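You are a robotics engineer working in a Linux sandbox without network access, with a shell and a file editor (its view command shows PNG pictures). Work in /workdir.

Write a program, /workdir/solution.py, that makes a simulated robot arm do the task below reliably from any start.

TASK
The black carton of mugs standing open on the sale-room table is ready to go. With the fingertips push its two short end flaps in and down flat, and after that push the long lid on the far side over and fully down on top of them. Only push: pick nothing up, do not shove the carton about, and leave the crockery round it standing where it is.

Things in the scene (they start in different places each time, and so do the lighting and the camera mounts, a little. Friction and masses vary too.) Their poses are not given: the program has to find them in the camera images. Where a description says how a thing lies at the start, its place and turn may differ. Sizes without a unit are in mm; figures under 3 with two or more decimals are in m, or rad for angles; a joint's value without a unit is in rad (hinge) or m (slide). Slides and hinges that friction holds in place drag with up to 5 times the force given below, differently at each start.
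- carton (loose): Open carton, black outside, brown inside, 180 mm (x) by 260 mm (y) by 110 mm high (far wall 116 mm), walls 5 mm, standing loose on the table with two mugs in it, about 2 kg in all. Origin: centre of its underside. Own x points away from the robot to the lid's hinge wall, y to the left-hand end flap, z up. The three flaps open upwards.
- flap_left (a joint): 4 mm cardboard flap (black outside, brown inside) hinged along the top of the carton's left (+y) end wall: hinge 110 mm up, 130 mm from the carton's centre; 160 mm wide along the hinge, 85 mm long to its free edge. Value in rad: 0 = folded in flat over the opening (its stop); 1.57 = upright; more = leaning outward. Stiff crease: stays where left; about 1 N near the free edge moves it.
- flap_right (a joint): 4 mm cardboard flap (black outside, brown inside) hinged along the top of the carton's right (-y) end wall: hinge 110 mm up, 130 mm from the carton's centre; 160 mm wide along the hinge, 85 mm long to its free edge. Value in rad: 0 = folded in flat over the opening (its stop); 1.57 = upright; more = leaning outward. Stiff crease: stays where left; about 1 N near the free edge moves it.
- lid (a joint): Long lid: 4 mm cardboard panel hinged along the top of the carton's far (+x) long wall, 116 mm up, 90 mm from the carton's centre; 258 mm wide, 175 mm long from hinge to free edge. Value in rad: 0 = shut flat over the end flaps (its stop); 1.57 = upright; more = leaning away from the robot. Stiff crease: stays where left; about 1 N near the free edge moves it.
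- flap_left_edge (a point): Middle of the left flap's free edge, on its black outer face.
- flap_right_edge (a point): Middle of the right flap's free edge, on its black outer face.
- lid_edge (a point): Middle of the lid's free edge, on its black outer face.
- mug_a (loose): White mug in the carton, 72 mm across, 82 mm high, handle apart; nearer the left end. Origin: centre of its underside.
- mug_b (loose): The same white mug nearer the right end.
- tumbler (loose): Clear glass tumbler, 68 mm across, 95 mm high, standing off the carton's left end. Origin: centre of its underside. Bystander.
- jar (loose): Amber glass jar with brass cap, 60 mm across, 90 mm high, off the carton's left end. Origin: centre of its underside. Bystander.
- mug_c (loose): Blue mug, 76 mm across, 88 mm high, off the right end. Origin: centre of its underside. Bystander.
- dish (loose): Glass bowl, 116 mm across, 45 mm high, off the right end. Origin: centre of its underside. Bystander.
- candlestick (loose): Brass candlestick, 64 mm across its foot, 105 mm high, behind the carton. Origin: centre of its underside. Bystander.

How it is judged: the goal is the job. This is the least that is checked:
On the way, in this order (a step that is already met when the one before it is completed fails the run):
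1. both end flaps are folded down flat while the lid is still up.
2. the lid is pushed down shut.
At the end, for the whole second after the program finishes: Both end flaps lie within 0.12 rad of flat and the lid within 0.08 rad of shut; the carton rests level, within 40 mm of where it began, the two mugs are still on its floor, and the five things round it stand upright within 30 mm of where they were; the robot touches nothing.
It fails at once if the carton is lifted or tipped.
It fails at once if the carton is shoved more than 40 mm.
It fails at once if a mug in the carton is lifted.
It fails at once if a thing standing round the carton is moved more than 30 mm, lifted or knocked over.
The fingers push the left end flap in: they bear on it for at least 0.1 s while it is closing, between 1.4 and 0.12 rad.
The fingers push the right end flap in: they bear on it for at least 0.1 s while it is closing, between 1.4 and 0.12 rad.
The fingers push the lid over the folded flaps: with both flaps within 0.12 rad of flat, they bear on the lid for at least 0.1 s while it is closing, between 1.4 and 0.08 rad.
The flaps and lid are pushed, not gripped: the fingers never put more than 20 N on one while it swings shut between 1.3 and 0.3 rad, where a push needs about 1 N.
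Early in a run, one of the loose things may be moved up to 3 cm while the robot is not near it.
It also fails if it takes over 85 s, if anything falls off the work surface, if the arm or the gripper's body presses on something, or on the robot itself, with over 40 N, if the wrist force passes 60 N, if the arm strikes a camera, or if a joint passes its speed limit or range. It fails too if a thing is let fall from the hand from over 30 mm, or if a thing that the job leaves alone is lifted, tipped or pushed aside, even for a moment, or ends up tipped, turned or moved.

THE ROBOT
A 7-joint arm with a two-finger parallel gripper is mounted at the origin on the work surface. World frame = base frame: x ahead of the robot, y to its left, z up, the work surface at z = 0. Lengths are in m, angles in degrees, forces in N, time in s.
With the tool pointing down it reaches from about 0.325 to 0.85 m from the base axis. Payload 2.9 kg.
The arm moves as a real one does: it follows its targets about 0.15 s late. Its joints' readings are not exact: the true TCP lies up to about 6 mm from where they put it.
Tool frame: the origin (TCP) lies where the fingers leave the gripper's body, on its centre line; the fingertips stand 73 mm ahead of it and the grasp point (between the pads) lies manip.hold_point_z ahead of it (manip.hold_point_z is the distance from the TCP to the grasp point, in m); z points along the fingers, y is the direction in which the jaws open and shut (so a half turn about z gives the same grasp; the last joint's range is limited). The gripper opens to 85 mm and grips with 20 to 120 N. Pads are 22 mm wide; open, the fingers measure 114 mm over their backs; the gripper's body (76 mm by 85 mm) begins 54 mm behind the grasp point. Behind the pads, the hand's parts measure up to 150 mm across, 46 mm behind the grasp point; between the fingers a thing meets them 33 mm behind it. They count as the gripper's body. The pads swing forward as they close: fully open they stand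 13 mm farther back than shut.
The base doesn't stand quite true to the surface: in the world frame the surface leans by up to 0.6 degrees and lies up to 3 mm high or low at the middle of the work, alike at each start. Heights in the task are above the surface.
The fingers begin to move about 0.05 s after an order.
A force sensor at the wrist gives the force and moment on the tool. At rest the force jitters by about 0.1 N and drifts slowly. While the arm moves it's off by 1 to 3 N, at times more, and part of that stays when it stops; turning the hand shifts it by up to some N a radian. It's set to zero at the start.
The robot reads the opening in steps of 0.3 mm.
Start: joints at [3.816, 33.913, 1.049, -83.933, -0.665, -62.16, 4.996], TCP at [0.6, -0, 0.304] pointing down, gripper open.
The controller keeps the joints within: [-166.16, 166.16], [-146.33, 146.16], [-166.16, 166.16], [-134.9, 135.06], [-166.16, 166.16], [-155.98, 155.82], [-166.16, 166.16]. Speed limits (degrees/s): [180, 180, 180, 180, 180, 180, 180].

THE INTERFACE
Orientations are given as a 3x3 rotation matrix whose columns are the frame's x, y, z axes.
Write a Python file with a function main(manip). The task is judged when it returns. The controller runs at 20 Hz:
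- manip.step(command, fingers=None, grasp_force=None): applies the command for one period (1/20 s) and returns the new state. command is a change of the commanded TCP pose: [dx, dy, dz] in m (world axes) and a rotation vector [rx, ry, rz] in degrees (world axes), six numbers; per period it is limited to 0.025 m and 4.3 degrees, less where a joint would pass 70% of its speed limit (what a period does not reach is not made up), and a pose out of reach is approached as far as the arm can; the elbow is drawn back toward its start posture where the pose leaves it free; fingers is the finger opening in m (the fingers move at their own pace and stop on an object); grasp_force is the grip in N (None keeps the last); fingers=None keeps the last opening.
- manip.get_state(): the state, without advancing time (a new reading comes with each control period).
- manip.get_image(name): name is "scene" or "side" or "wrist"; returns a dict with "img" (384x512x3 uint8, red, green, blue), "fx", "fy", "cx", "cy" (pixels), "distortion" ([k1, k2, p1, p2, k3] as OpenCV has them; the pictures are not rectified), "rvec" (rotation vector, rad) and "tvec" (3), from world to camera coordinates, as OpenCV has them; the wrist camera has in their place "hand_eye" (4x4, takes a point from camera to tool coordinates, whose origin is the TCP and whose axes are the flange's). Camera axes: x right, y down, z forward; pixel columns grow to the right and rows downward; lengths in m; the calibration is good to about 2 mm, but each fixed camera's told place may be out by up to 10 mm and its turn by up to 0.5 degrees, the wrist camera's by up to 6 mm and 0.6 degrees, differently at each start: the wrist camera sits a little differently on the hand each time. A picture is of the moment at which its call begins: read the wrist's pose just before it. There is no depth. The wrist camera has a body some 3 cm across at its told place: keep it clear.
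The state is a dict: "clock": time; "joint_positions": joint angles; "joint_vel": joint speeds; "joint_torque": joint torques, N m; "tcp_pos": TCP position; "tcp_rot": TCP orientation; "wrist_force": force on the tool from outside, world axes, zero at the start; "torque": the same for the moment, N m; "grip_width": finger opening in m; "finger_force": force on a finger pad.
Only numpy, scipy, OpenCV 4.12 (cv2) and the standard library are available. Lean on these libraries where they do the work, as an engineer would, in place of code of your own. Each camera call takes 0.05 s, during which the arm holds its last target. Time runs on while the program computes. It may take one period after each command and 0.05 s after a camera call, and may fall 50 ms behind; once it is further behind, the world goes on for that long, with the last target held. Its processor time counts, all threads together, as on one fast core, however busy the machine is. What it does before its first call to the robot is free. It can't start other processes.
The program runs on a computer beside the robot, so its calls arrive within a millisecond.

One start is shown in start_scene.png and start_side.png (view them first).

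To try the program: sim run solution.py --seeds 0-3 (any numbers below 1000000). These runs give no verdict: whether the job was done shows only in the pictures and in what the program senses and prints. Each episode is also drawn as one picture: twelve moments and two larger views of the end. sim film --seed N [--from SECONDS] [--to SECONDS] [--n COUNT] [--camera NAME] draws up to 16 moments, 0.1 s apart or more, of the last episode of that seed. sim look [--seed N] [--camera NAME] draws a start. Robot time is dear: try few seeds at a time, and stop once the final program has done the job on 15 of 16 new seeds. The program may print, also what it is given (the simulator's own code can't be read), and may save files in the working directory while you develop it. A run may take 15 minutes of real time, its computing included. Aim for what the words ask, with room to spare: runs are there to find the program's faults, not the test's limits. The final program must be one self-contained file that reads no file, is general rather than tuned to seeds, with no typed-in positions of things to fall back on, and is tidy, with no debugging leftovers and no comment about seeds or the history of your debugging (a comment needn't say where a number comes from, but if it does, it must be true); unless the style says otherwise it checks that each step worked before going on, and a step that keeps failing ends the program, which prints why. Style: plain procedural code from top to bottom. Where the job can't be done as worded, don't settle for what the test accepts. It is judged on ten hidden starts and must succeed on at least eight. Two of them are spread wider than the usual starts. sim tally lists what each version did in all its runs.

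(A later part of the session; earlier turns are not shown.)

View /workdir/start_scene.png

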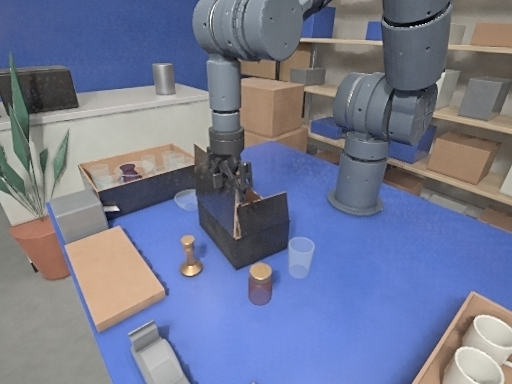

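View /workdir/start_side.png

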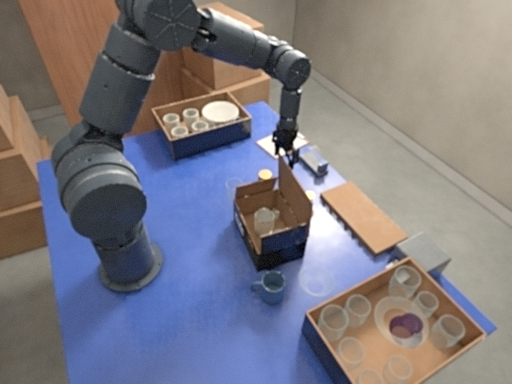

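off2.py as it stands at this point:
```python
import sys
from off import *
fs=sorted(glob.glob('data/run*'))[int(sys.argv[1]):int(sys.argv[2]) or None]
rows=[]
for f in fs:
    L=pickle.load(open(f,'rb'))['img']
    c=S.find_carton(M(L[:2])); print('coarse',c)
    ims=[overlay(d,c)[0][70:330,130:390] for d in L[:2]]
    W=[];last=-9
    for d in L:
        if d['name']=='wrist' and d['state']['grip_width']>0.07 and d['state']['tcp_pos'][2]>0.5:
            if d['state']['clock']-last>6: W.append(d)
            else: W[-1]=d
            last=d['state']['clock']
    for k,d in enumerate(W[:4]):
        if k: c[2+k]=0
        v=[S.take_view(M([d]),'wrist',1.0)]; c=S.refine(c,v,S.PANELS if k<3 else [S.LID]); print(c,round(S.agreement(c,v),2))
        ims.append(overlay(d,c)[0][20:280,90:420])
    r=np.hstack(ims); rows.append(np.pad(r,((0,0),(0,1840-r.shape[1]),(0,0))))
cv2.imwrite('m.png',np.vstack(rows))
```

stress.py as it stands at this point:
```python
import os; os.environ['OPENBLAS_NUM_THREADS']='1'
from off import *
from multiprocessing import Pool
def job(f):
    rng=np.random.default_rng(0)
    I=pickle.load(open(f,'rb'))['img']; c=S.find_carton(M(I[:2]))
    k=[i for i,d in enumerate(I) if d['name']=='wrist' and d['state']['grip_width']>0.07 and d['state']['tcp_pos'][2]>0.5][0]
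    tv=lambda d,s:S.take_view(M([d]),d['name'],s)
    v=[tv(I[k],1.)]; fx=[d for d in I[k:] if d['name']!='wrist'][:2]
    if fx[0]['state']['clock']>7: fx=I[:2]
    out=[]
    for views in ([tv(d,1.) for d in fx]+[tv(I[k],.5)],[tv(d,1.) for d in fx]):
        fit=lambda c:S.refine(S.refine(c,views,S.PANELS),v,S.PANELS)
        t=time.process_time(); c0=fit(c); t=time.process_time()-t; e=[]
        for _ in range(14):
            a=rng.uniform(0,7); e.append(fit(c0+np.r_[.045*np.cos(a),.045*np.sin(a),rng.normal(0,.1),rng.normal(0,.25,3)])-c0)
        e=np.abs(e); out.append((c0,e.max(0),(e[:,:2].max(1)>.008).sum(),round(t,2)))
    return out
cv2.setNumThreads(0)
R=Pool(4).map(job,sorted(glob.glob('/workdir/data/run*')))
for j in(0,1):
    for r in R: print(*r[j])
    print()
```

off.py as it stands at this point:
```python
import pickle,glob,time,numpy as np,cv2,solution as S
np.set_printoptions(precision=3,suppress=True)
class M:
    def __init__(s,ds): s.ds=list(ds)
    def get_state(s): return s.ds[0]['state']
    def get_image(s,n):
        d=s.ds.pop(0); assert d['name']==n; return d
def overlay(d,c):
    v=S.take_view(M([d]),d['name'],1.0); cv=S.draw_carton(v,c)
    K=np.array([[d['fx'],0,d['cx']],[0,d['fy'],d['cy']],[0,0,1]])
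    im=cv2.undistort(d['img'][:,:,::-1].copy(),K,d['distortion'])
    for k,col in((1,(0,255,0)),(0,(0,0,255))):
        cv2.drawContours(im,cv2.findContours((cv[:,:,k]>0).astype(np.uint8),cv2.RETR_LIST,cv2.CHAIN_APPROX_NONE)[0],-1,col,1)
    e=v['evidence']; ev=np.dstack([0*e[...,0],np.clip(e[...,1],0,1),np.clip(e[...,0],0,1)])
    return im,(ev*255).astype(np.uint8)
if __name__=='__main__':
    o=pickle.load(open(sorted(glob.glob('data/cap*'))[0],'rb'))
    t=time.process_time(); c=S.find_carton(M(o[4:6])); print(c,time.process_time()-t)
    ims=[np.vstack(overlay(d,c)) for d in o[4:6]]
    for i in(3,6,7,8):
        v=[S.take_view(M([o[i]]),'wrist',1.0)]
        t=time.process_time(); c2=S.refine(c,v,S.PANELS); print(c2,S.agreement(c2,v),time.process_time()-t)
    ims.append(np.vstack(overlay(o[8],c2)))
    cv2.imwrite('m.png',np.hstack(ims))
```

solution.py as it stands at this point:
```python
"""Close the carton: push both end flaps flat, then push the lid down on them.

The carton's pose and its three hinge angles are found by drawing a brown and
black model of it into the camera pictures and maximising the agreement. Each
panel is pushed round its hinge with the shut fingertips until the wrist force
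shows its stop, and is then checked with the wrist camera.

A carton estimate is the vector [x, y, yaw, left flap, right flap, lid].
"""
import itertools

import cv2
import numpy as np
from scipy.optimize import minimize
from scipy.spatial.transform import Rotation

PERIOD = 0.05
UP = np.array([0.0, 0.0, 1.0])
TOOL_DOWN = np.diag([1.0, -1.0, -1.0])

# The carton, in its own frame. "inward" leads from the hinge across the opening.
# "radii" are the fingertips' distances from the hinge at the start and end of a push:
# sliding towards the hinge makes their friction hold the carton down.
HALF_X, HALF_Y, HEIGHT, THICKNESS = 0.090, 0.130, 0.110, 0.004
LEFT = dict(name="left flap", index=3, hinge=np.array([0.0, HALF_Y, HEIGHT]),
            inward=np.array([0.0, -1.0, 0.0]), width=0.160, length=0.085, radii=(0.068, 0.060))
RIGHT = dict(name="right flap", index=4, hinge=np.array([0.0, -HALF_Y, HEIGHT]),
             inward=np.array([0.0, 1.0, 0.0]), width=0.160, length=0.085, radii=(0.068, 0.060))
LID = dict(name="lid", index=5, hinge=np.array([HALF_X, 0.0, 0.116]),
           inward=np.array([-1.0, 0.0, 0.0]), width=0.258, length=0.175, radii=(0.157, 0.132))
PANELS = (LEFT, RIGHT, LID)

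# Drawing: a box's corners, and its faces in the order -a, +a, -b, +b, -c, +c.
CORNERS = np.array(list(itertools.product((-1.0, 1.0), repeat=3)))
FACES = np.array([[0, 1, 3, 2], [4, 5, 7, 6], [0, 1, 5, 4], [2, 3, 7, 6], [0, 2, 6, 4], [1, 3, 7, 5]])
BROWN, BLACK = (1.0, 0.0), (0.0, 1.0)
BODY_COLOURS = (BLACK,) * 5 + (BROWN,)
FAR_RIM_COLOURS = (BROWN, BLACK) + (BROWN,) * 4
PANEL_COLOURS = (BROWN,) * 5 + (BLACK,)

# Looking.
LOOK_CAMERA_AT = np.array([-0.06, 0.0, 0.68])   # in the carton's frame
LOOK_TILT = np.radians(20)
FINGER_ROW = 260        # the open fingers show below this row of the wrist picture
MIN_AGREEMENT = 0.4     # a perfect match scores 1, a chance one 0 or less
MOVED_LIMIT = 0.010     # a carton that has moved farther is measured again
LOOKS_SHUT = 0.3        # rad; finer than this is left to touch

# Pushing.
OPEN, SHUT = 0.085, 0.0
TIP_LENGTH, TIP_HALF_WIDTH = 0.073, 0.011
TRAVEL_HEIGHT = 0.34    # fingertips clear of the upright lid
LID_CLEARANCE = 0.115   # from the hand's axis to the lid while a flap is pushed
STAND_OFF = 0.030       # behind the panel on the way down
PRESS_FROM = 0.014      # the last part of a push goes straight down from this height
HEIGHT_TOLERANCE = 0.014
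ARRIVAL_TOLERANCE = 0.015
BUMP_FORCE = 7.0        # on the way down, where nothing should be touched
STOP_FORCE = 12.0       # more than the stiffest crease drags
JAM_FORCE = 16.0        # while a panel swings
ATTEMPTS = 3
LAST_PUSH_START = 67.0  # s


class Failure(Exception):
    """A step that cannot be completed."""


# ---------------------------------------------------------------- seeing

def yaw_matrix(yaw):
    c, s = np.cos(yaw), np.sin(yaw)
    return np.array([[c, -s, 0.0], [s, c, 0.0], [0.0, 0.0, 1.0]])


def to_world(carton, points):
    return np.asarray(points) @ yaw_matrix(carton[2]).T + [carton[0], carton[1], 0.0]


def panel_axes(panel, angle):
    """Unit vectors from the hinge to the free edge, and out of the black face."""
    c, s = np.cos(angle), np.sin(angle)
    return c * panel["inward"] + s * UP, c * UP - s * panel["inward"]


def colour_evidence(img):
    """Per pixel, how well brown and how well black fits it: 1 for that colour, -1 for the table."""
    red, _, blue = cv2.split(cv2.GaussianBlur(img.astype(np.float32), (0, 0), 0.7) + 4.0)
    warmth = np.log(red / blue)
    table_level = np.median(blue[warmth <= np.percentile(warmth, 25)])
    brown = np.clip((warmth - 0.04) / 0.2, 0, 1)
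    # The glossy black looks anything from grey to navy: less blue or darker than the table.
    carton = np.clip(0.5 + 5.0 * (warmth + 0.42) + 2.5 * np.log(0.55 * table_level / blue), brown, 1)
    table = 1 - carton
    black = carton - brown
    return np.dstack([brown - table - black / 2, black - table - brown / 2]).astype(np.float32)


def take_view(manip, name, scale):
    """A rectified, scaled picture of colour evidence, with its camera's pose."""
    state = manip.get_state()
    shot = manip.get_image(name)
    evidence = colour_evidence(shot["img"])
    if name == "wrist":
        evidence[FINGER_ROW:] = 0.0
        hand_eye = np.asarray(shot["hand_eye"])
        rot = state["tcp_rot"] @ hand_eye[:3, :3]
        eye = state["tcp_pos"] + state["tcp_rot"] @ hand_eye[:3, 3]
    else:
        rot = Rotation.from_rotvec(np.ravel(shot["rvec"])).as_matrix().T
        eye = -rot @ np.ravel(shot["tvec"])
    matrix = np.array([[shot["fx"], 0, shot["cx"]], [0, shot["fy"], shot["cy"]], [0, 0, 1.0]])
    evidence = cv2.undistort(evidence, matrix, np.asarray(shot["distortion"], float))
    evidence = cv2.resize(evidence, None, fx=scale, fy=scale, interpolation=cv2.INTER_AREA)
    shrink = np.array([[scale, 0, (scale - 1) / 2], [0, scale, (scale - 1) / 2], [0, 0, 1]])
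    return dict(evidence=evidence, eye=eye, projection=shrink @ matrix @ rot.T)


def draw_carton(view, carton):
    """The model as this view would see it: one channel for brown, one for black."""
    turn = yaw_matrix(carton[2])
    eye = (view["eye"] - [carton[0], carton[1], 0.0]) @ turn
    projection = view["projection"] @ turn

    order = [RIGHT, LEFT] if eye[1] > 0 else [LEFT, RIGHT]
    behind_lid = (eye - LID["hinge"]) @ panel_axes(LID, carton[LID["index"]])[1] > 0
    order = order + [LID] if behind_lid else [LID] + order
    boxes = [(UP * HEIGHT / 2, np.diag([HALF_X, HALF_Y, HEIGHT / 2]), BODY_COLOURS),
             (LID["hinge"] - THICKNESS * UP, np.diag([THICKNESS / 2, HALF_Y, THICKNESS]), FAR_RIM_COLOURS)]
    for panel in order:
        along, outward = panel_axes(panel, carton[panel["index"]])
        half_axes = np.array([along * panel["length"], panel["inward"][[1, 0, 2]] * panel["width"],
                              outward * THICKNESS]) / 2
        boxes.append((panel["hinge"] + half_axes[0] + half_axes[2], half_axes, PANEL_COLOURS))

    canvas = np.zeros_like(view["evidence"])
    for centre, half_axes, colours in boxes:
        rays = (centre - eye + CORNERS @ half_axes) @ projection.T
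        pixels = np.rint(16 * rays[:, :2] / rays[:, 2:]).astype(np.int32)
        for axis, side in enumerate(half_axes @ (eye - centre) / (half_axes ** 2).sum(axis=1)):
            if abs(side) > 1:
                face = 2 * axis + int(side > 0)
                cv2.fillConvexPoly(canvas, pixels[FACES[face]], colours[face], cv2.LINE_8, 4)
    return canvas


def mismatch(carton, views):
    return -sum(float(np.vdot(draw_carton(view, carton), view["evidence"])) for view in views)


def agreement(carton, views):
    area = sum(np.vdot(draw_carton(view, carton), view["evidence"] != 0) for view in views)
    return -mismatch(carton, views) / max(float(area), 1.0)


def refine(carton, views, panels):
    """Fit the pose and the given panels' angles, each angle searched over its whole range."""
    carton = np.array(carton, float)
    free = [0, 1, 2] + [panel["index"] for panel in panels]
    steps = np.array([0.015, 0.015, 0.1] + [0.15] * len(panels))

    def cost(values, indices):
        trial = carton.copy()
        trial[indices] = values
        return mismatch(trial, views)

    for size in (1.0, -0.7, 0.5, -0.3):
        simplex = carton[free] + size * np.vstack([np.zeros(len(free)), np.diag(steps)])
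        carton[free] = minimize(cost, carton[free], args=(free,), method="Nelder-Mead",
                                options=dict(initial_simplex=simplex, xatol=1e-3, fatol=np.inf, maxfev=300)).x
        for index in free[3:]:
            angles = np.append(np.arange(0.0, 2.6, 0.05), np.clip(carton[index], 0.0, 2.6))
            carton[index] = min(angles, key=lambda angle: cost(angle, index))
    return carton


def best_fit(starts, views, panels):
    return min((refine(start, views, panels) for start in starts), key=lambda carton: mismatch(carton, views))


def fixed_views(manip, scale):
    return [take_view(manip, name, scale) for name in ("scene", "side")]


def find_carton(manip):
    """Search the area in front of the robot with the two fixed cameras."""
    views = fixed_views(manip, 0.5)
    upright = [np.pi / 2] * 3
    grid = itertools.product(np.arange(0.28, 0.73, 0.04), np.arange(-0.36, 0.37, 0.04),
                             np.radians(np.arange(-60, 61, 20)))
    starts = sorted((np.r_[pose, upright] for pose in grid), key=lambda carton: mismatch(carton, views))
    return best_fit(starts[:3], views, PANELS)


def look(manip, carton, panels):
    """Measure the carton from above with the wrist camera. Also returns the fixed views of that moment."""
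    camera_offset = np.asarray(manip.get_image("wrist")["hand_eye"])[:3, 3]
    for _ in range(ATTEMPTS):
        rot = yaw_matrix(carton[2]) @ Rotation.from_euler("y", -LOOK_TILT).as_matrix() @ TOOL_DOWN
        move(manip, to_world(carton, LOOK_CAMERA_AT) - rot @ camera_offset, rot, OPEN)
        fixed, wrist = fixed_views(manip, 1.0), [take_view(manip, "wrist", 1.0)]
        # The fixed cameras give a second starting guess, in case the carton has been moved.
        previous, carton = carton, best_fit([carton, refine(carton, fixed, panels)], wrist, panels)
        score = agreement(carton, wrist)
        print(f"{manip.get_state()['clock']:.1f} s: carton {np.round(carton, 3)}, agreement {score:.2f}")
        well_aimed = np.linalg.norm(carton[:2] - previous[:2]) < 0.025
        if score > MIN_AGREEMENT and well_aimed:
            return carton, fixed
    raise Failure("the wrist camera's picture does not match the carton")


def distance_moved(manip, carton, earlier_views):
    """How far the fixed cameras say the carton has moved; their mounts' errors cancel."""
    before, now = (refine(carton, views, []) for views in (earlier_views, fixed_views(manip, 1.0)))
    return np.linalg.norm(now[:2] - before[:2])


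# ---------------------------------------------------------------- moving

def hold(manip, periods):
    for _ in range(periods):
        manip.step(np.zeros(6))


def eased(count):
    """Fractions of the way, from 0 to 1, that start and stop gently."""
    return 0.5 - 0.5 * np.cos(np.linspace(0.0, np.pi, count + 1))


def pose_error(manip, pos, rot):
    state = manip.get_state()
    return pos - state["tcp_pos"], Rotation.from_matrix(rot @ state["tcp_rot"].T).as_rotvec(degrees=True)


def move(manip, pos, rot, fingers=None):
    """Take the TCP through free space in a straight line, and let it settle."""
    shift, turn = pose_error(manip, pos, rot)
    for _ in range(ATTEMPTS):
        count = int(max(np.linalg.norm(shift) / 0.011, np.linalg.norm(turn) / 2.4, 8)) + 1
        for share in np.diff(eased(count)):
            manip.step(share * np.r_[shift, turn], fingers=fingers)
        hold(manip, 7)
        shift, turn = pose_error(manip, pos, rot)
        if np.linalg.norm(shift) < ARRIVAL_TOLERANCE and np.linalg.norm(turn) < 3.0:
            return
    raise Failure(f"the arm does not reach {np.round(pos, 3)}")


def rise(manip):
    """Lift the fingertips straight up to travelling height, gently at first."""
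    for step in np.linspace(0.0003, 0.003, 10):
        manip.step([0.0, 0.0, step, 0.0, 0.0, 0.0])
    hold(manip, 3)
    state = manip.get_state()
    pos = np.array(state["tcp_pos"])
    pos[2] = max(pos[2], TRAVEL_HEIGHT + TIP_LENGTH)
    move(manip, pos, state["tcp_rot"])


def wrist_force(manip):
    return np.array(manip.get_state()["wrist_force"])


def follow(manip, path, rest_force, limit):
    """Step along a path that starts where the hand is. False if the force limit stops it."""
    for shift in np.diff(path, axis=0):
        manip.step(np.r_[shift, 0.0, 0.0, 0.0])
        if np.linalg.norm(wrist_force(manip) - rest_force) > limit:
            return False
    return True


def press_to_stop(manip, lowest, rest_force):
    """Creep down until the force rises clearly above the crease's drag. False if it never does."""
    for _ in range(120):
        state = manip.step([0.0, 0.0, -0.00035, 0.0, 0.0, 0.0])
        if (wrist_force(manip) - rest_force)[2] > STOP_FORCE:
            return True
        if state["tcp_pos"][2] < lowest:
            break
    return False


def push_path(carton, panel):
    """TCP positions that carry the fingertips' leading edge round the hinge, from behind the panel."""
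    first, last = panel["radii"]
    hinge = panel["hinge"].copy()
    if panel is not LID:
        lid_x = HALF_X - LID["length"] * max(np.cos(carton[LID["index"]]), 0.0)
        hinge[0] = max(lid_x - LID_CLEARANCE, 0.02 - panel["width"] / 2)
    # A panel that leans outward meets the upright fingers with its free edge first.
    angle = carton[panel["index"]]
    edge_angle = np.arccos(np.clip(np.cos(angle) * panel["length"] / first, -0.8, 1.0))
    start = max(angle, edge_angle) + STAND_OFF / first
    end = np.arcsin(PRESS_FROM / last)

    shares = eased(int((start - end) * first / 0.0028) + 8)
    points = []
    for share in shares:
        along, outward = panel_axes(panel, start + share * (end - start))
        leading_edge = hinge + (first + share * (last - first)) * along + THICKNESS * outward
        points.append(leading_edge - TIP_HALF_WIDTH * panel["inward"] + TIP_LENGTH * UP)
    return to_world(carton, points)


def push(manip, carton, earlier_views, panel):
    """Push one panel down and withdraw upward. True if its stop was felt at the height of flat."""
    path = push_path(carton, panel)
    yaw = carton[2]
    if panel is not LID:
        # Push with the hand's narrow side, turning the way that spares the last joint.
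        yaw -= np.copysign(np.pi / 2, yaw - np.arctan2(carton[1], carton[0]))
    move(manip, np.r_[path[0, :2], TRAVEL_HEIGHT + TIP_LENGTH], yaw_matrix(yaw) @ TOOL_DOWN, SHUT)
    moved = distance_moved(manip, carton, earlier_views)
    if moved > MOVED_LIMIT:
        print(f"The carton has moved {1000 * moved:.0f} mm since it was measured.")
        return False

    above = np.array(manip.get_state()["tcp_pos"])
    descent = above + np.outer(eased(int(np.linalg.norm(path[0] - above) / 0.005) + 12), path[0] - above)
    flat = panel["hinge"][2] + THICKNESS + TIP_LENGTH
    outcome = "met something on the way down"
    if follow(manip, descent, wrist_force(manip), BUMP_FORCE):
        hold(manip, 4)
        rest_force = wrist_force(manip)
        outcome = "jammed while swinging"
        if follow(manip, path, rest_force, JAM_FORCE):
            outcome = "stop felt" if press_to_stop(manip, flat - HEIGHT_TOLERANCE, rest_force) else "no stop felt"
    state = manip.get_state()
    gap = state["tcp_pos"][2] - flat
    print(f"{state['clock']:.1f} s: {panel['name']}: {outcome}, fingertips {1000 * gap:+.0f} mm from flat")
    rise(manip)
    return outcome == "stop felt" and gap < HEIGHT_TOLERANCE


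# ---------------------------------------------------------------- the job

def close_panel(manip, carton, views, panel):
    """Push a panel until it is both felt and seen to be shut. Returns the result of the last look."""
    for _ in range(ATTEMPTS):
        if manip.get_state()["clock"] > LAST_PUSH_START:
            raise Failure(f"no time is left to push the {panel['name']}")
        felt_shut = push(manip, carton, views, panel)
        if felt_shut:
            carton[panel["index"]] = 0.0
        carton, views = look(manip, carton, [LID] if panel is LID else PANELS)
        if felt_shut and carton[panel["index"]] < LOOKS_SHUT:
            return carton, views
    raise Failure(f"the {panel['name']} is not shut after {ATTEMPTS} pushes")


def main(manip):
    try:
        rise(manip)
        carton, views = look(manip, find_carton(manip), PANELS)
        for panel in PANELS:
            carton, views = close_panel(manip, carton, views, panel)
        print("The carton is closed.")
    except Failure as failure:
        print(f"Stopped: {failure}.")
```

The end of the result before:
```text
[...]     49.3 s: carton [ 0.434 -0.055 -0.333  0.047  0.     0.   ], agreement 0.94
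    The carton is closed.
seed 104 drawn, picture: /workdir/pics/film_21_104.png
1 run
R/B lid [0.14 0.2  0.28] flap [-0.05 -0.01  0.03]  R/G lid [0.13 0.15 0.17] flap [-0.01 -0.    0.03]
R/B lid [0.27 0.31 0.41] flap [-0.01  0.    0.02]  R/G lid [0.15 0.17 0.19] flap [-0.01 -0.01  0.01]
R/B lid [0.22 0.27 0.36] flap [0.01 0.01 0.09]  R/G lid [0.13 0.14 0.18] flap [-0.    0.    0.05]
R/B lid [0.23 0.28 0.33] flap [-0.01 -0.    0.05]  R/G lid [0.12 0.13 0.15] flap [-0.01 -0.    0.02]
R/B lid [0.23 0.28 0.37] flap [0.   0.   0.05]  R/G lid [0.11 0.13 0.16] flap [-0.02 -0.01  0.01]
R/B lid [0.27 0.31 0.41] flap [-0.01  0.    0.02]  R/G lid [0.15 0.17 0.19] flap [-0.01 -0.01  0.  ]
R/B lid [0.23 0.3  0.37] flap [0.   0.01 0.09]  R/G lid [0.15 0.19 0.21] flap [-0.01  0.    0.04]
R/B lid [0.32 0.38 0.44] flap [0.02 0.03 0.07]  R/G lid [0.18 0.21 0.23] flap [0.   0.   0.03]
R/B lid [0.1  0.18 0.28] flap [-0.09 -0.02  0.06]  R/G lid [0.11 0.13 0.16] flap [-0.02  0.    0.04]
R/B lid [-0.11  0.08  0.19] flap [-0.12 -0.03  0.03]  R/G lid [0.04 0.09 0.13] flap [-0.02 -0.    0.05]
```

```bash
cd /workdir; python3 - <<'E'
s=open('solution.py').read()
def rep(a,b):
    global s
    assert s.count(a)==1,a
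    s=s.replace(a,b)
rep("red, _, blue =","red, green, blue =")
rep("    brown = np.clip((warmth - 0.04) / 0.2, 0, 1)\n","    # Brown is told by red against green, which the blue table's reflection hardly changes.\n    brown = np.clip((np.log(red / green) - 0.025) / 0.07, 0, 1)\n")
rep("STAND_OFF = 0.030       # behind the panel on the way down\n","STAND_OFF = 0.040       # behind the panel on the way down\nWIDEST_START = 2.7      # rad; keeps the fingertips above the crockery\n")
rep("start = max(angle, edge_angle) + STAND_OFF / first","start = min(max(angle, edge_angle) + STAND_OFF / first, WIDEST_START)")
rep("LOOKS_SHUT = 0.3 ","LOOKS_SHUT = 0.35")
open('solution.py','w').write(s)
E
python3 off2.py 0 0; python3 off2.py -5 0 >/dev/null; python3 stress.py | tail -13
```

View /workdir/m.png

```text
coarse [ 0.447 -0.167 -0.691  1.344  2.134  1.486]
[ 0.449 -0.164 -0.706  1.335  1.218  1.46 ] 0.76
[ 0.448 -0.166 -0.7    0.025  1.187  1.462] 0.75
coarse [ 0.502 -0.045  0.478  1.537  1.607  1.552]
[ 0.522 -0.033  0.519  1.561  1.482  1.529] 0.8
[ 0.52  -0.031  0.52   0.073  1.512  1.529] 0.83
[ 0.519 -0.031  0.514  0.     0.     1.537] 0.84
[ 0.519 -0.03   0.503  0.     0.     0.   ] 0.93
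coarse [ 0.507 -0.064  0.074  1.359  1.682  1.792]
[ 0.521 -0.067  0.108  1.282  1.59   1.711] 0.8
[ 0.521 -0.062  0.092  0.024  1.647  1.704] 0.83
[ 0.52  -0.062  0.087  0.     0.     1.708] 0.88
coarse [ 0.447 -0.166 -0.695  1.337  2.136  1.491]
[ 0.45  -0.163 -0.709  1.325  1.235  1.462] 0.76
[ 0.447 -0.164 -0.697  0.056  1.196  1.471] 0.75
[ 0.446 -0.166 -0.702  0.075  0.125  1.47 ] 0.85
[ 0.447 -0.168 -0.699  0.075  0.125  0.035] 0.96
coarse [ 0.472 -0.046 -0.053  1.663  1.449  1.624]
[ 0.48  -0.034 -0.046  1.566  1.327  1.604] 0.81
[ 0.48  -0.034 -0.042  0.     1.314  1.6  ] 0.83
[ 0.478 -0.036 -0.043  0.     0.05   1.614] 0.9
[ 0.48  -0.036 -0.041  0.     0.05   0.037] 0.96
coarse [ 0.451  0.056 -0.022  1.543  1.791  1.611]
[0.45  0.063 0.005 1.437 1.829 1.57 ] 0.81
[0.449 0.064 0.008 0.049 1.825 1.577] 0.86
[0.449 0.063 0.011 0.07  0.044 1.578] 0.86
[0.451 0.062 0.009 0.07  0.044 0.024] 0.96
coarse [ 0.507 -0.064  0.074  1.359  1.682  1.792]
[ 0.521 -0.067  0.108  1.282  1.59   1.711] 0.8
[ 0.52  -0.063  0.09   0.     1.641  1.708] 0.83
[ 0.52  -0.063  0.089  0.052  0.     1.711] 0.87
[ 0.52  -0.062  0.09   0.052  0.     0.   ] 0.94
coarse [ 0.505  0.14  -0.121  2.037  1.479  1.46 ]
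[ 0.509  0.147 -0.071  1.699  1.332  1.452] 0.79
[ 0.509  0.147 -0.069  0.     1.324  1.45 ] 0.8
[ 0.508  0.145 -0.071  0.013  0.034  1.453] 0.85
[ 0.511  0.145 -0.074  0.013  0.034  0.027] 0.96
coarse [ 0.476  0.12  -0.472  1.787  1.693  1.607]
[ 0.484  0.13  -0.423  1.702  1.508  1.608] 0.85
[ 0.484  0.129 -0.426  0.039  1.5    1.608] 0.84
[ 0.484  0.129 -0.423  0.     0.05   1.609] 0.87
[ 0.485  0.128 -0.424  0.     0.05   0.017] 0.96
coarse [ 0.47   0.077 -0.159  1.572  1.95   1.633]
[ 0.484  0.075 -0.111  1.461  1.853  1.547] 0.83
[ 0.483  0.074 -0.114  0.     1.839  1.549] 0.83
[ 0.483  0.075 -0.112  0.002  0.076  1.549] 0.85
[ 0.485  0.074 -0.118  0.002  0.076  0.   ] 0.95
coarse [ 0.45  -0.033 -0.138  1.597  1.793  1.59 ]
[ 0.45  -0.018 -0.108  1.394  1.634  1.545] 0.81
[ 0.45  -0.018 -0.107  1.082  1.629  1.541] 0.76
[ 0.449 -0.019 -0.107  0.     1.622  1.544] 0.81
[ 0.45  -0.018 -0.106  0.     1.622  1.54 ] 0.47
coarse [ 0.43  -0.061 -0.383  2.284  1.45   1.392]
[ 0.435 -0.06  -0.332  1.347  1.325  1.434] 0.75
[ 0.436 -0.055 -0.331  0.     1.372  1.444] 0.79
[ 0.434 -0.054 -0.333  0.     0.     1.449] 0.78
[ 0.434 -0.054 -0.333  0.     0.     0.   ] 0.94
[ 0.449 -0.165 -0.706  1.35   1.204  1.46 ] [0.004 0.004 0.002 0.05  0.061 0.004] 0 0.76
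[ 0.522 -0.033  0.518  1.558  1.485  1.53 ] [0.001 0.002 0.008 0.027 0.024 0.001] 0 0.77
[ 0.52  -0.068  0.107  1.288  1.578  1.717] [0.001 0.001 0.003 0.01  0.014 0.008] 0 0.75
[ 0.451 -0.163 -0.708  1.325  1.236  1.461] [0.001 0.002 0.006 0.019 0.036 0.004] 0 0.79
[ 0.48  -0.034 -0.045  1.56   1.323  1.605] [0.001 0.001 0.003 0.009 0.008 0.004] 0 0.78
[0.451 0.063 0.006 1.44  1.831 1.568] [0.    0.002 0.009 0.025 0.032 0.005] 0 0.83
[ 0.52  -0.068  0.107  1.288  1.578  1.717] [0.001 0.001 0.003 0.01  0.014 0.008] 0 0.77
[ 0.51   0.147 -0.071  1.699  1.333  1.452] [0.    0.001 0.002 0.012 0.01  0.003] 0 0.8
[ 0.485  0.13  -0.429  1.695  1.518  1.608] [0.001 0.002 0.006 0.021 0.018 0.003] 0 0.86
[ 0.484  0.075 -0.111  1.463  1.85   1.547] [0.    0.001 0.004 0.019 0.021 0.005] 0 1.0
[ 0.449 -0.016 -0.11   1.38   1.651  1.547] [0.    0.001 0.004 0.016 0.018 0.003] 0 0.95
[ 0.435 -0.06  -0.332  1.347  1.324  1.433] [0.001 0.002 0.004 0.026 0.015 0.003] 0 0.88
```

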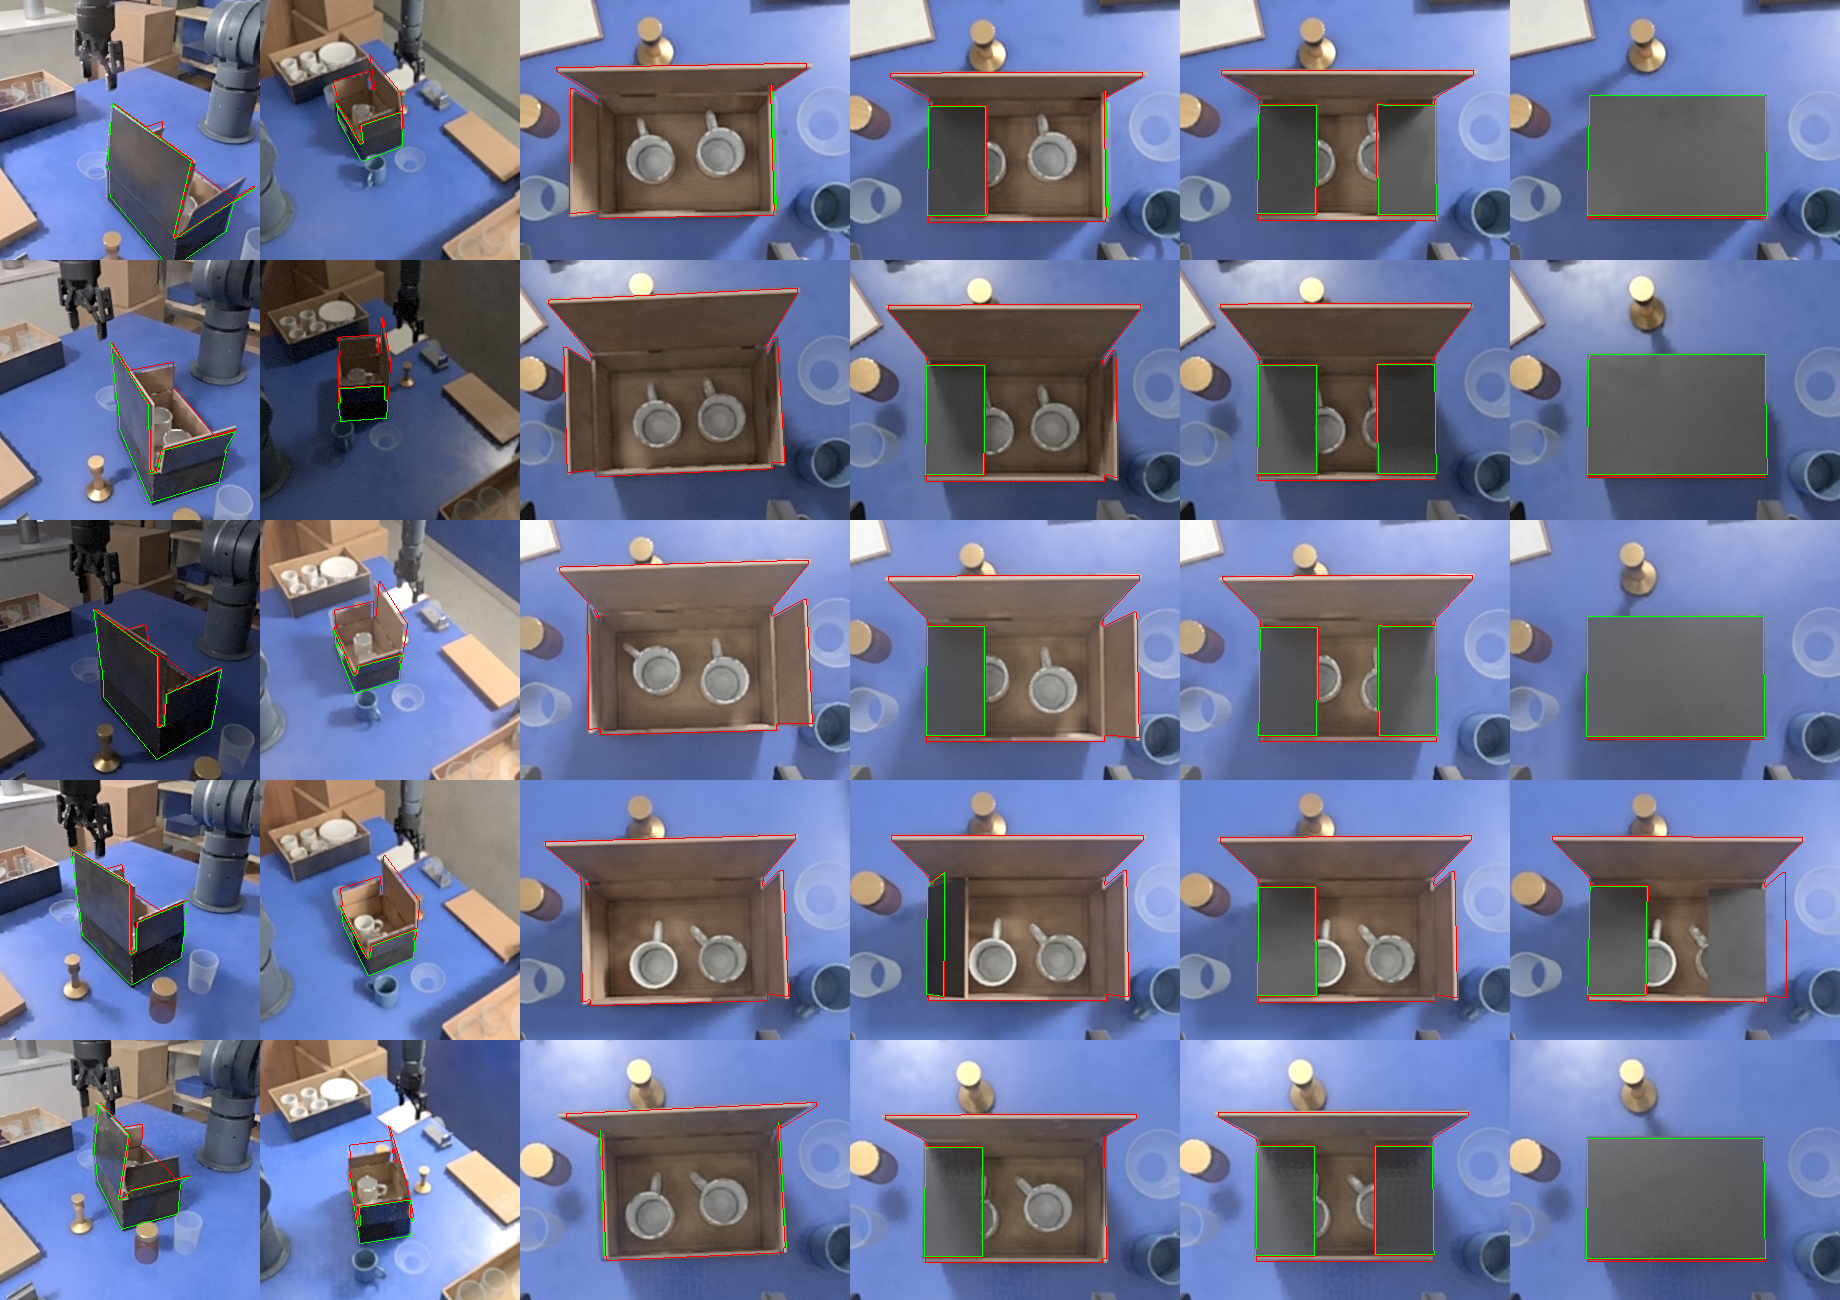

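```bash
cd /workdir; cat > ev2.py <<'E'
from off import *
fs=sorted(glob.glob('data/run*')); rows=[]
for f in [fs[i] for i in(-1,-2,-5,3)]:
    L=pickle.load(open(f,'rb'))['img']; c=S.find_carton(M(L[:2])); print(c)
    rows.append(np.hstack([x[40:340,80:440] for d in L[:2] for x in overlay(d,c)]))
cv2.imwrite('m.png',np.vstack(rows))
E
python3 ev2.py
```

View /workdir/m.png

```text
[ 0.43  -0.061 -0.383  2.284  1.45   1.392]
[ 0.45  -0.033 -0.138  1.597  1.793  1.59 ]
[ 0.505  0.14  -0.121  2.037  1.479  1.46 ]
[ 0.447 -0.166 -0.695  1.337  2.136  1.491]
```

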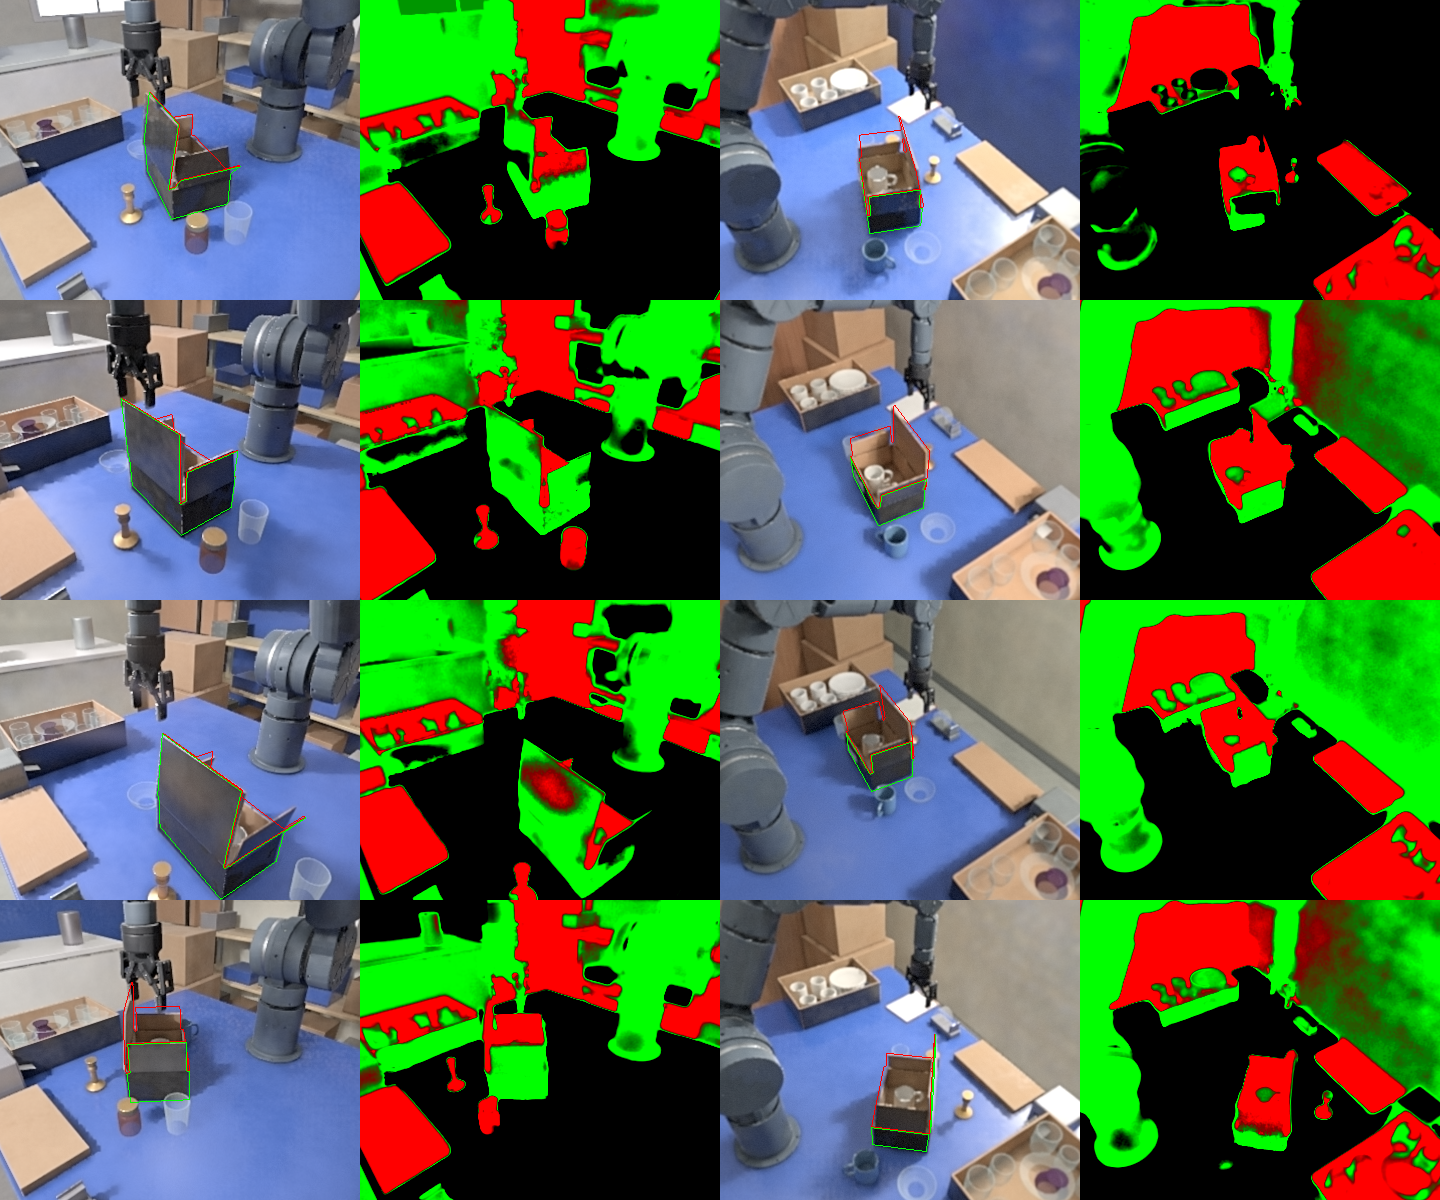

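```bash
cd /workdir; sim run solution.py --seeds 200-207 | grep -v drawn
```

```text
seed 200: ran (54.27 s, 5.67 s of it while the program computed)
  peaks (forces smoothed over 0.04 s; joint_speed as a share of its limit): {'wrist_N': 23.89, 'joint_speed': 0.67}
  printed:
    6.4 s: carton [0.46  0.115 0.083 1.813 1.705 1.67 ], agreement 0.87
    16.7 s: left flap: stop felt, fingertips +1 mm from flat
    22.3 s: carton [0.459 0.117 0.08  0.035 1.717 1.672], agreement 0.88
    32.4 s: right flap: stop felt, fingertips +2 mm from flat
    37.9 s: carton [0.461 0.116 0.078 0.09  0.    1.666], agreement 0.91
    49.1 s: lid: stop felt, fingertips +2 mm from flat
    53.0 s: carton [0.462 0.117 0.079 0.09  0.    0.   ], agreement 0.94
    The carton is closed.
seed 201: ran (52.17 s, 5.57 s of it while the program computed)
  peaks (forces smoothed over 0.04 s; joint_speed as a share of its limit): {'wrist_N': 23.7, 'joint_speed': 0.67}
  printed:
    6.2 s: carton [ 0.473  0.034 -0.184  1.334  1.519  1.57 ], agreement 0.85
    15.5 s: left flap: stop felt, fingertips +2 mm from flat
    21.0 s: carton [ 0.473  0.035 -0.18   0.168  1.533  1.572], agreement 0.88
    30.8 s: right flap: stop felt, fingertips +2 mm from flat
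    36.3 s: carton [ 0.472  0.036 -0.19   0.176  0.049  1.573], agreement 0.90
    47.0 s: lid: stop felt, fingertips +2 mm from flat
    50.9 s: carton [ 0.474  0.035 -0.194  0.176  0.049  0.   ], agreement 0.93
    The carton is closed.
seed 202: ran (53.3 s, 5.7 s of it while the program computed)
  peaks (forces smoothed over 0.04 s; joint_speed as a share of its limit): {'wrist_N': 21.67, 'joint_speed': 0.51}
  printed:
    6.1 s: carton [ 0.515 -0.096 -0.003  1.31   1.235  2.122], agreement 0.71
    15.3 s: left flap: stop felt, fingertips +3 mm from flat
    20.8 s: carton [ 0.513 -0.092 -0.012  0.029  1.293  2.132], agreement 0.72
    29.5 s: right flap: stop felt, fingertips +4 mm from flat
    35.1 s: carton [ 0.514 -0.092 -0.003  0.     0.     2.117], agreement 0.77
    48.1 s: lid: stop felt, fingertips +3 mm from flat
    52.0 s: carton [ 0.516 -0.092  0.008  0.     0.     0.   ], agreement 0.92
    The carton is closed.
seed 203: ran (51.47 s, 5.42 s of it while the program computed)
  peaks (forces smoothed over 0.04 s; joint_speed as a share of its limit): {'wrist_N': 20.54, 'joint_speed': 0.53}
  printed:
    5.7 s: carton [0.551 0.052 0.347 1.538 1.492 1.625], agreement 0.83
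    15.3 s: left flap: stop felt, fingertips +2 mm from flat
    20.8 s: carton [0.551 0.053 0.347 0.05  1.502 1.626], agreement 0.85
    29.9 s: right flap: stop felt, fingertips +4 mm from flat
    35.4 s: carton [0.549 0.054 0.344 0.064 0.    1.637], agreement 0.85
    46.3 s: lid: stop felt, fingertips +3 mm from flat
    50.2 s: carton [0.548 0.056 0.342 0.064 0.    0.   ], agreement 0.90
    The carton is closed.
seed 204: ran (52.43 s, 5.83 s of it while the program computed)
  peaks (forces smoothed over 0.04 s; joint_speed as a share of its limit): {'wrist_N': 22.22, 'joint_speed': 0.58}
  printed:
    6.2 s: carton [0.531 0.105 0.03  1.575 1.319 1.711], agreement 0.82
    15.7 s: left flap: stop felt, fingertips +2 mm from flat
    21.3 s: carton [0.53  0.102 0.04  0.139 1.275 1.719], agreement 0.85
    30.4 s: right flap: stop felt, fingertips +3 mm from flat
    36.0 s: carton [0.529 0.102 0.039 0.123 0.031 1.728], agreement 0.88
    47.3 s: lid: stop felt, fingertips +2 mm from flat
    51.1 s: carton [0.531 0.102 0.039 0.123 0.031 0.   ], agreement 0.92
    The carton is closed.
seed 205: ran (53.39 s, 5.79 s of it while the program computed)
  peaks (forces smoothed over 0.04 s; joint_speed as a share of its limit): {'wrist_N': 19.23, 'joint_speed': 0.58}
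  printed:
    6.0 s: carton [ 0.565  0.064 -0.133  1.749  1.857  1.687], agreement 0.85
    15.9 s: left flap: stop felt, fingertips +3 mm from flat
    21.5 s: carton [ 0.564  0.065 -0.135  0.     1.865  1.689], agreement 0.88
    31.6 s: right flap: stop felt, fingertips +3 mm from flat
    37.2 s: carton [ 0.565  0.065 -0.135  0.156  0.     1.675], agreement 0.93
    48.2 s: lid: stop felt, fingertips +3 mm from flat
    52.1 s: carton [ 0.567  0.064 -0.138  0.156  0.     0.   ], agreement 0.96
    The carton is closed.
seed 206: ran (51.89 s, 5.69 s of it while the program computed)
  peaks (forces smoothed over 0.04 s; joint_speed as a share of its limit): {'wrist_N': 25.04, 'joint_speed': 0.64}
  printed:
    6.2 s: carton [0.457 0.03  0.012 1.322 1.229 1.561], agreement 0.74
    15.7 s: left flap: stop felt, fingertips +2 mm from flat
    21.2 s: carton [0.456 0.028 0.021 0.016 1.2   1.566], agreement 0.75
    30.4 s: right flap: stop felt, fingertips +3 mm from flat
    36.0 s: carton [0.456 0.025 0.022 0.009 0.011 1.573], agreement 0.86
    46.7 s: lid: stop felt, fingertips +2 mm from flat
    50.6 s: carton [0.455 0.025 0.018 0.009 0.011 0.   ], agreement 0.92
    The carton is closed.
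seed 207: ran (55.59 s, 6.84 s of it while the program computed)
  peaks (forces smoothed over 0.04 s; joint_speed as a share of its limit): {'wrist_N': 21.9, 'joint_speed': 0.52}
  printed:
    6.3 s: carton [ 0.451 -0.012  0.157  1.759  1.705  1.734], agreement 0.86
    8.4 s: carton [ 0.45  -0.012  0.16   1.768  1.702  1.737], agreement 0.85
    18.5 s: left flap: stop felt, fingertips +2 mm from flat
    24.1 s: carton [ 0.45  -0.011  0.156  0.     1.707  1.739], agreement 0.86
    33.7 s: right flap: stop felt, fingertips +3 mm from flat
    39.2 s: carton [ 0.451 -0.013  0.162  0.013  0.045  1.733], agreement 0.90
    50.4 s: lid: stop felt, fingertips +2 mm from flat
    54.3 s: carton [ 0.453 -0.012  0.16   0.013  0.045  0.008], agreement 0.97
    The carton is closed.
8 run
```

```bash
cd /workdir; sim run solution.py --seeds 208-215 | grep -v drawn; ls pics/film_*_2[01][0-9].png; sim film --seed 202 --from 37 --to 48.5 --n 12 --camera scene
```

```text
seed 208: ran (54.23 s, 5.63 s of it while the program computed)
  peaks (forces smoothed over 0.04 s; joint_speed as a share of its limit): {'wrist_N': 19.68, 'joint_speed': 0.47}
  printed:
    6.0 s: carton [0.549 0.094 0.184 1.83  1.892 1.665], agreement 0.86
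    16.5 s: left flap: stop felt, fingertips +2 mm from flat
    22.1 s: carton [0.549 0.094 0.18  0.193 1.886 1.666], agreement 0.89
    32.6 s: right flap: stop felt, fingertips +3 mm from flat
    38.1 s: carton [0.549 0.094 0.181 0.164 0.    1.662], agreement 0.89
    49.1 s: lid: stop felt, fingertips +3 mm from flat
    52.9 s: carton [0.551 0.095 0.185 0.164 0.    0.   ], agreement 0.95
    The carton is closed.
seed 209: ran (58.15 s, 7.15 s of it while the program computed)
  peaks (forces smoothed over 0.04 s; joint_speed as a share of its limit): {'wrist_N': 19.7, 'joint_speed': 0.49}
  printed:
    6.1 s: carton [0.541 0.013 0.082 1.472 1.639 1.508], agreement 0.81
    The carton has moved 14 mm since it was measured.
    12.2 s: carton [0.541 0.012 0.086 1.477 1.637 1.504], agreement 0.81
    22.0 s: left flap: stop felt, fingertips +2 mm from flat
    27.6 s: carton [0.54  0.012 0.089 0.005 1.63  1.512], agreement 0.83
    37.1 s: right flap: stop felt, fingertips +3 mm from flat
    42.6 s: carton [0.54  0.011 0.09  0.017 0.007 1.513], agreement 0.87
    53.0 s: lid: stop felt, fingertips +3 mm from flat
    56.9 s: carton [0.542 0.012 0.09  0.017 0.007 0.027], agreement 0.95
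    The carton is closed.
seed 210: ran (51.33 s, 5.68 s of it while the program computed)
  peaks (forces smoothed over 0.04 s; joint_speed as a share of its limit): {'wrist_N': 20.96, 'joint_speed': 0.47}
  printed:
    6.2 s: carton [ 0.473 -0.043 -0.032  1.33   1.322  1.425], agreement 0.77
    15.4 s: left flap: stop felt, fingertips +2 mm from flat
    21.0 s: carton [ 0.472 -0.041 -0.032  0.     1.34   1.429], agreement 0.81
    30.6 s: right flap: stop felt, fingertips +3 mm from flat
    36.2 s: carton [ 0.472 -0.041 -0.03   0.03   0.016  1.432], agreement 0.84
    46.2 s: lid: stop felt, fingertips +3 mm from flat
    50.0 s: carton [ 0.474 -0.041 -0.035  0.03   0.016  0.   ], agreement 0.94
    The carton is closed.
seed 211: ran (53.91 s, 5.56 s of it while the program computed)
  peaks (forces smoothed over 0.04 s; joint_speed as a share of its limit): {'wrist_N': 21.56, 'joint_speed': 0.58}
  printed:
    5.9 s: carton [0.534 0.098 0.067 1.825 1.897 1.692], agreement 0.84
    16.0 s: left flap: stop felt, fingertips +2 mm from flat
    21.5 s: carton [0.534 0.098 0.066 0.008 1.883 1.688], agreement 0.84
    32.1 s: right flap: stop felt, fingertips +3 mm from flat
    37.6 s: carton [0.533 0.099 0.066 0.026 0.    1.697], agreement 0.85
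    48.8 s: lid: stop felt, fingertips +3 mm from flat
    52.6 s: carton [0.535 0.098 0.048 0.026 0.    0.   ], agreement 0.93
    The carton is closed.
seed 212: ran (51.71 s, 5.71 s of it while the program computed)
  peaks (forces smoothed over 0.04 s; joint_speed as a share of its limit): {'wrist_N': 22.19, 'joint_speed': 0.58}
  printed:
    6.2 s: carton [ 0.464 -0.072  0.321  1.474  1.558  1.483], agreement 0.81
    15.8 s: left flap: stop felt, fingertips +2 mm from flat
    21.3 s: carton [ 0.465 -0.072  0.322  0.01   1.551  1.479], agreement 0.81
    30.7 s: right flap: stop felt, fingertips +3 mm from flat
    36.2 s: carton [ 0.464 -0.074  0.318  0.021  0.037  1.489], agreement 0.83
    46.5 s: lid: stop felt, fingertips +3 mm from flat
    50.4 s: carton [ 0.465 -0.072  0.315  0.021  0.037  0.   ], agreement 0.95
    The carton is closed.
seed 213: ran (52.78 s, 5.58 s of it while the program computed)
  peaks (forces smoothed over 0.04 s; joint_speed as a share of its limit): {'wrist_N': 23.43, 'joint_speed': 0.68}
  printed:
    6.3 s: carton [0.441 0.091 0.203 1.527 1.586 1.603], agreement 0.83
    16.0 s: left flap: stop felt, fingertips +1 mm from flat
    21.5 s: carton [0.441 0.092 0.199 0.011 1.592 1.599], agreement 0.86
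    31.2 s: right flap: stop felt, fingertips +2 mm from flat
    36.7 s: carton [0.441 0.091 0.202 0.012 0.    1.607], agreement 0.90
    47.6 s: lid: stop felt, fingertips +2 mm from flat
    51.5 s: carton [0.442 0.092 0.199 0.012 0.    0.   ], agreement 0.94
    The carton is closed.
seed 214: ran (52.34 s, 5.69 s of it while the program computed)
  peaks (forces smoothed over 0.04 s; joint_speed as a share of its limit): {'wrist_N': 22.17, 'joint_speed': 0.51}
  printed:
    6.2 s: carton [ 0.461 -0.03   0.108  1.659  1.263  1.699], agreement 0.79
    16.0 s: left flap: stop felt, fingertips +2 mm from flat
    21.6 s: carton [ 0.461 -0.034  0.117  0.     1.224  1.699], agreement 0.78
    30.5 s: right flap: stop felt, fingertips +3 mm from flat
    36.1 s: carton [ 0.461 -0.035  0.12   0.     0.063  1.704], agreement 0.87
    47.2 s: lid: stop felt, fingertips +3 mm from flat
    51.0 s: carton [ 0.463 -0.036  0.116  0.     0.063  0.   ], agreement 0.94
    The carton is closed.
seed 215: ran (52.68 s, 5.73 s of it while the program computed)
  peaks (forces smoothed over 0.04 s; joint_speed as a share of its limit): {'wrist_N': 20.03, 'joint_speed': 0.46}
  printed:
    5.8 s: carton [0.569 0.034 0.173 1.307 1.75  1.701], agreement 0.81
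    15.4 s: left flap: stop felt, fingertips +3 mm from flat
    21.0 s: carton [0.568 0.04  0.162 0.    1.823 1.696], agreement 0.86
    30.8 s: right flap: stop felt, fingertips +4 mm from flat
    36.3 s: carton [0.568 0.041 0.161 0.    0.    1.7  ], agreement 0.89
    47.5 s: lid: stop felt, fingertips +3 mm from flat
    51.4 s: carton [0.571 0.042 0.161 0.    0.    0.   ], agreement 0.94
    The carton is closed.
8 run
pics/film_29_200.png
pics/film_29_201.png
pics/film_29_202.png
pics/film_29_203.png
pics/film_29_204.png
pics/film_29_205.png
pics/film_29_206.png
pics/film_29_207.png
pics/film_37_208.png
pics/film_37_209.png
pics/film_37_210.png
pics/film_37_211.png
pics/film_37_212.png
pics/film_37_213.png
pics/film_37_214.png
pics/film_37_215.png
picture: /workdir/pics/part_3_202.png
```

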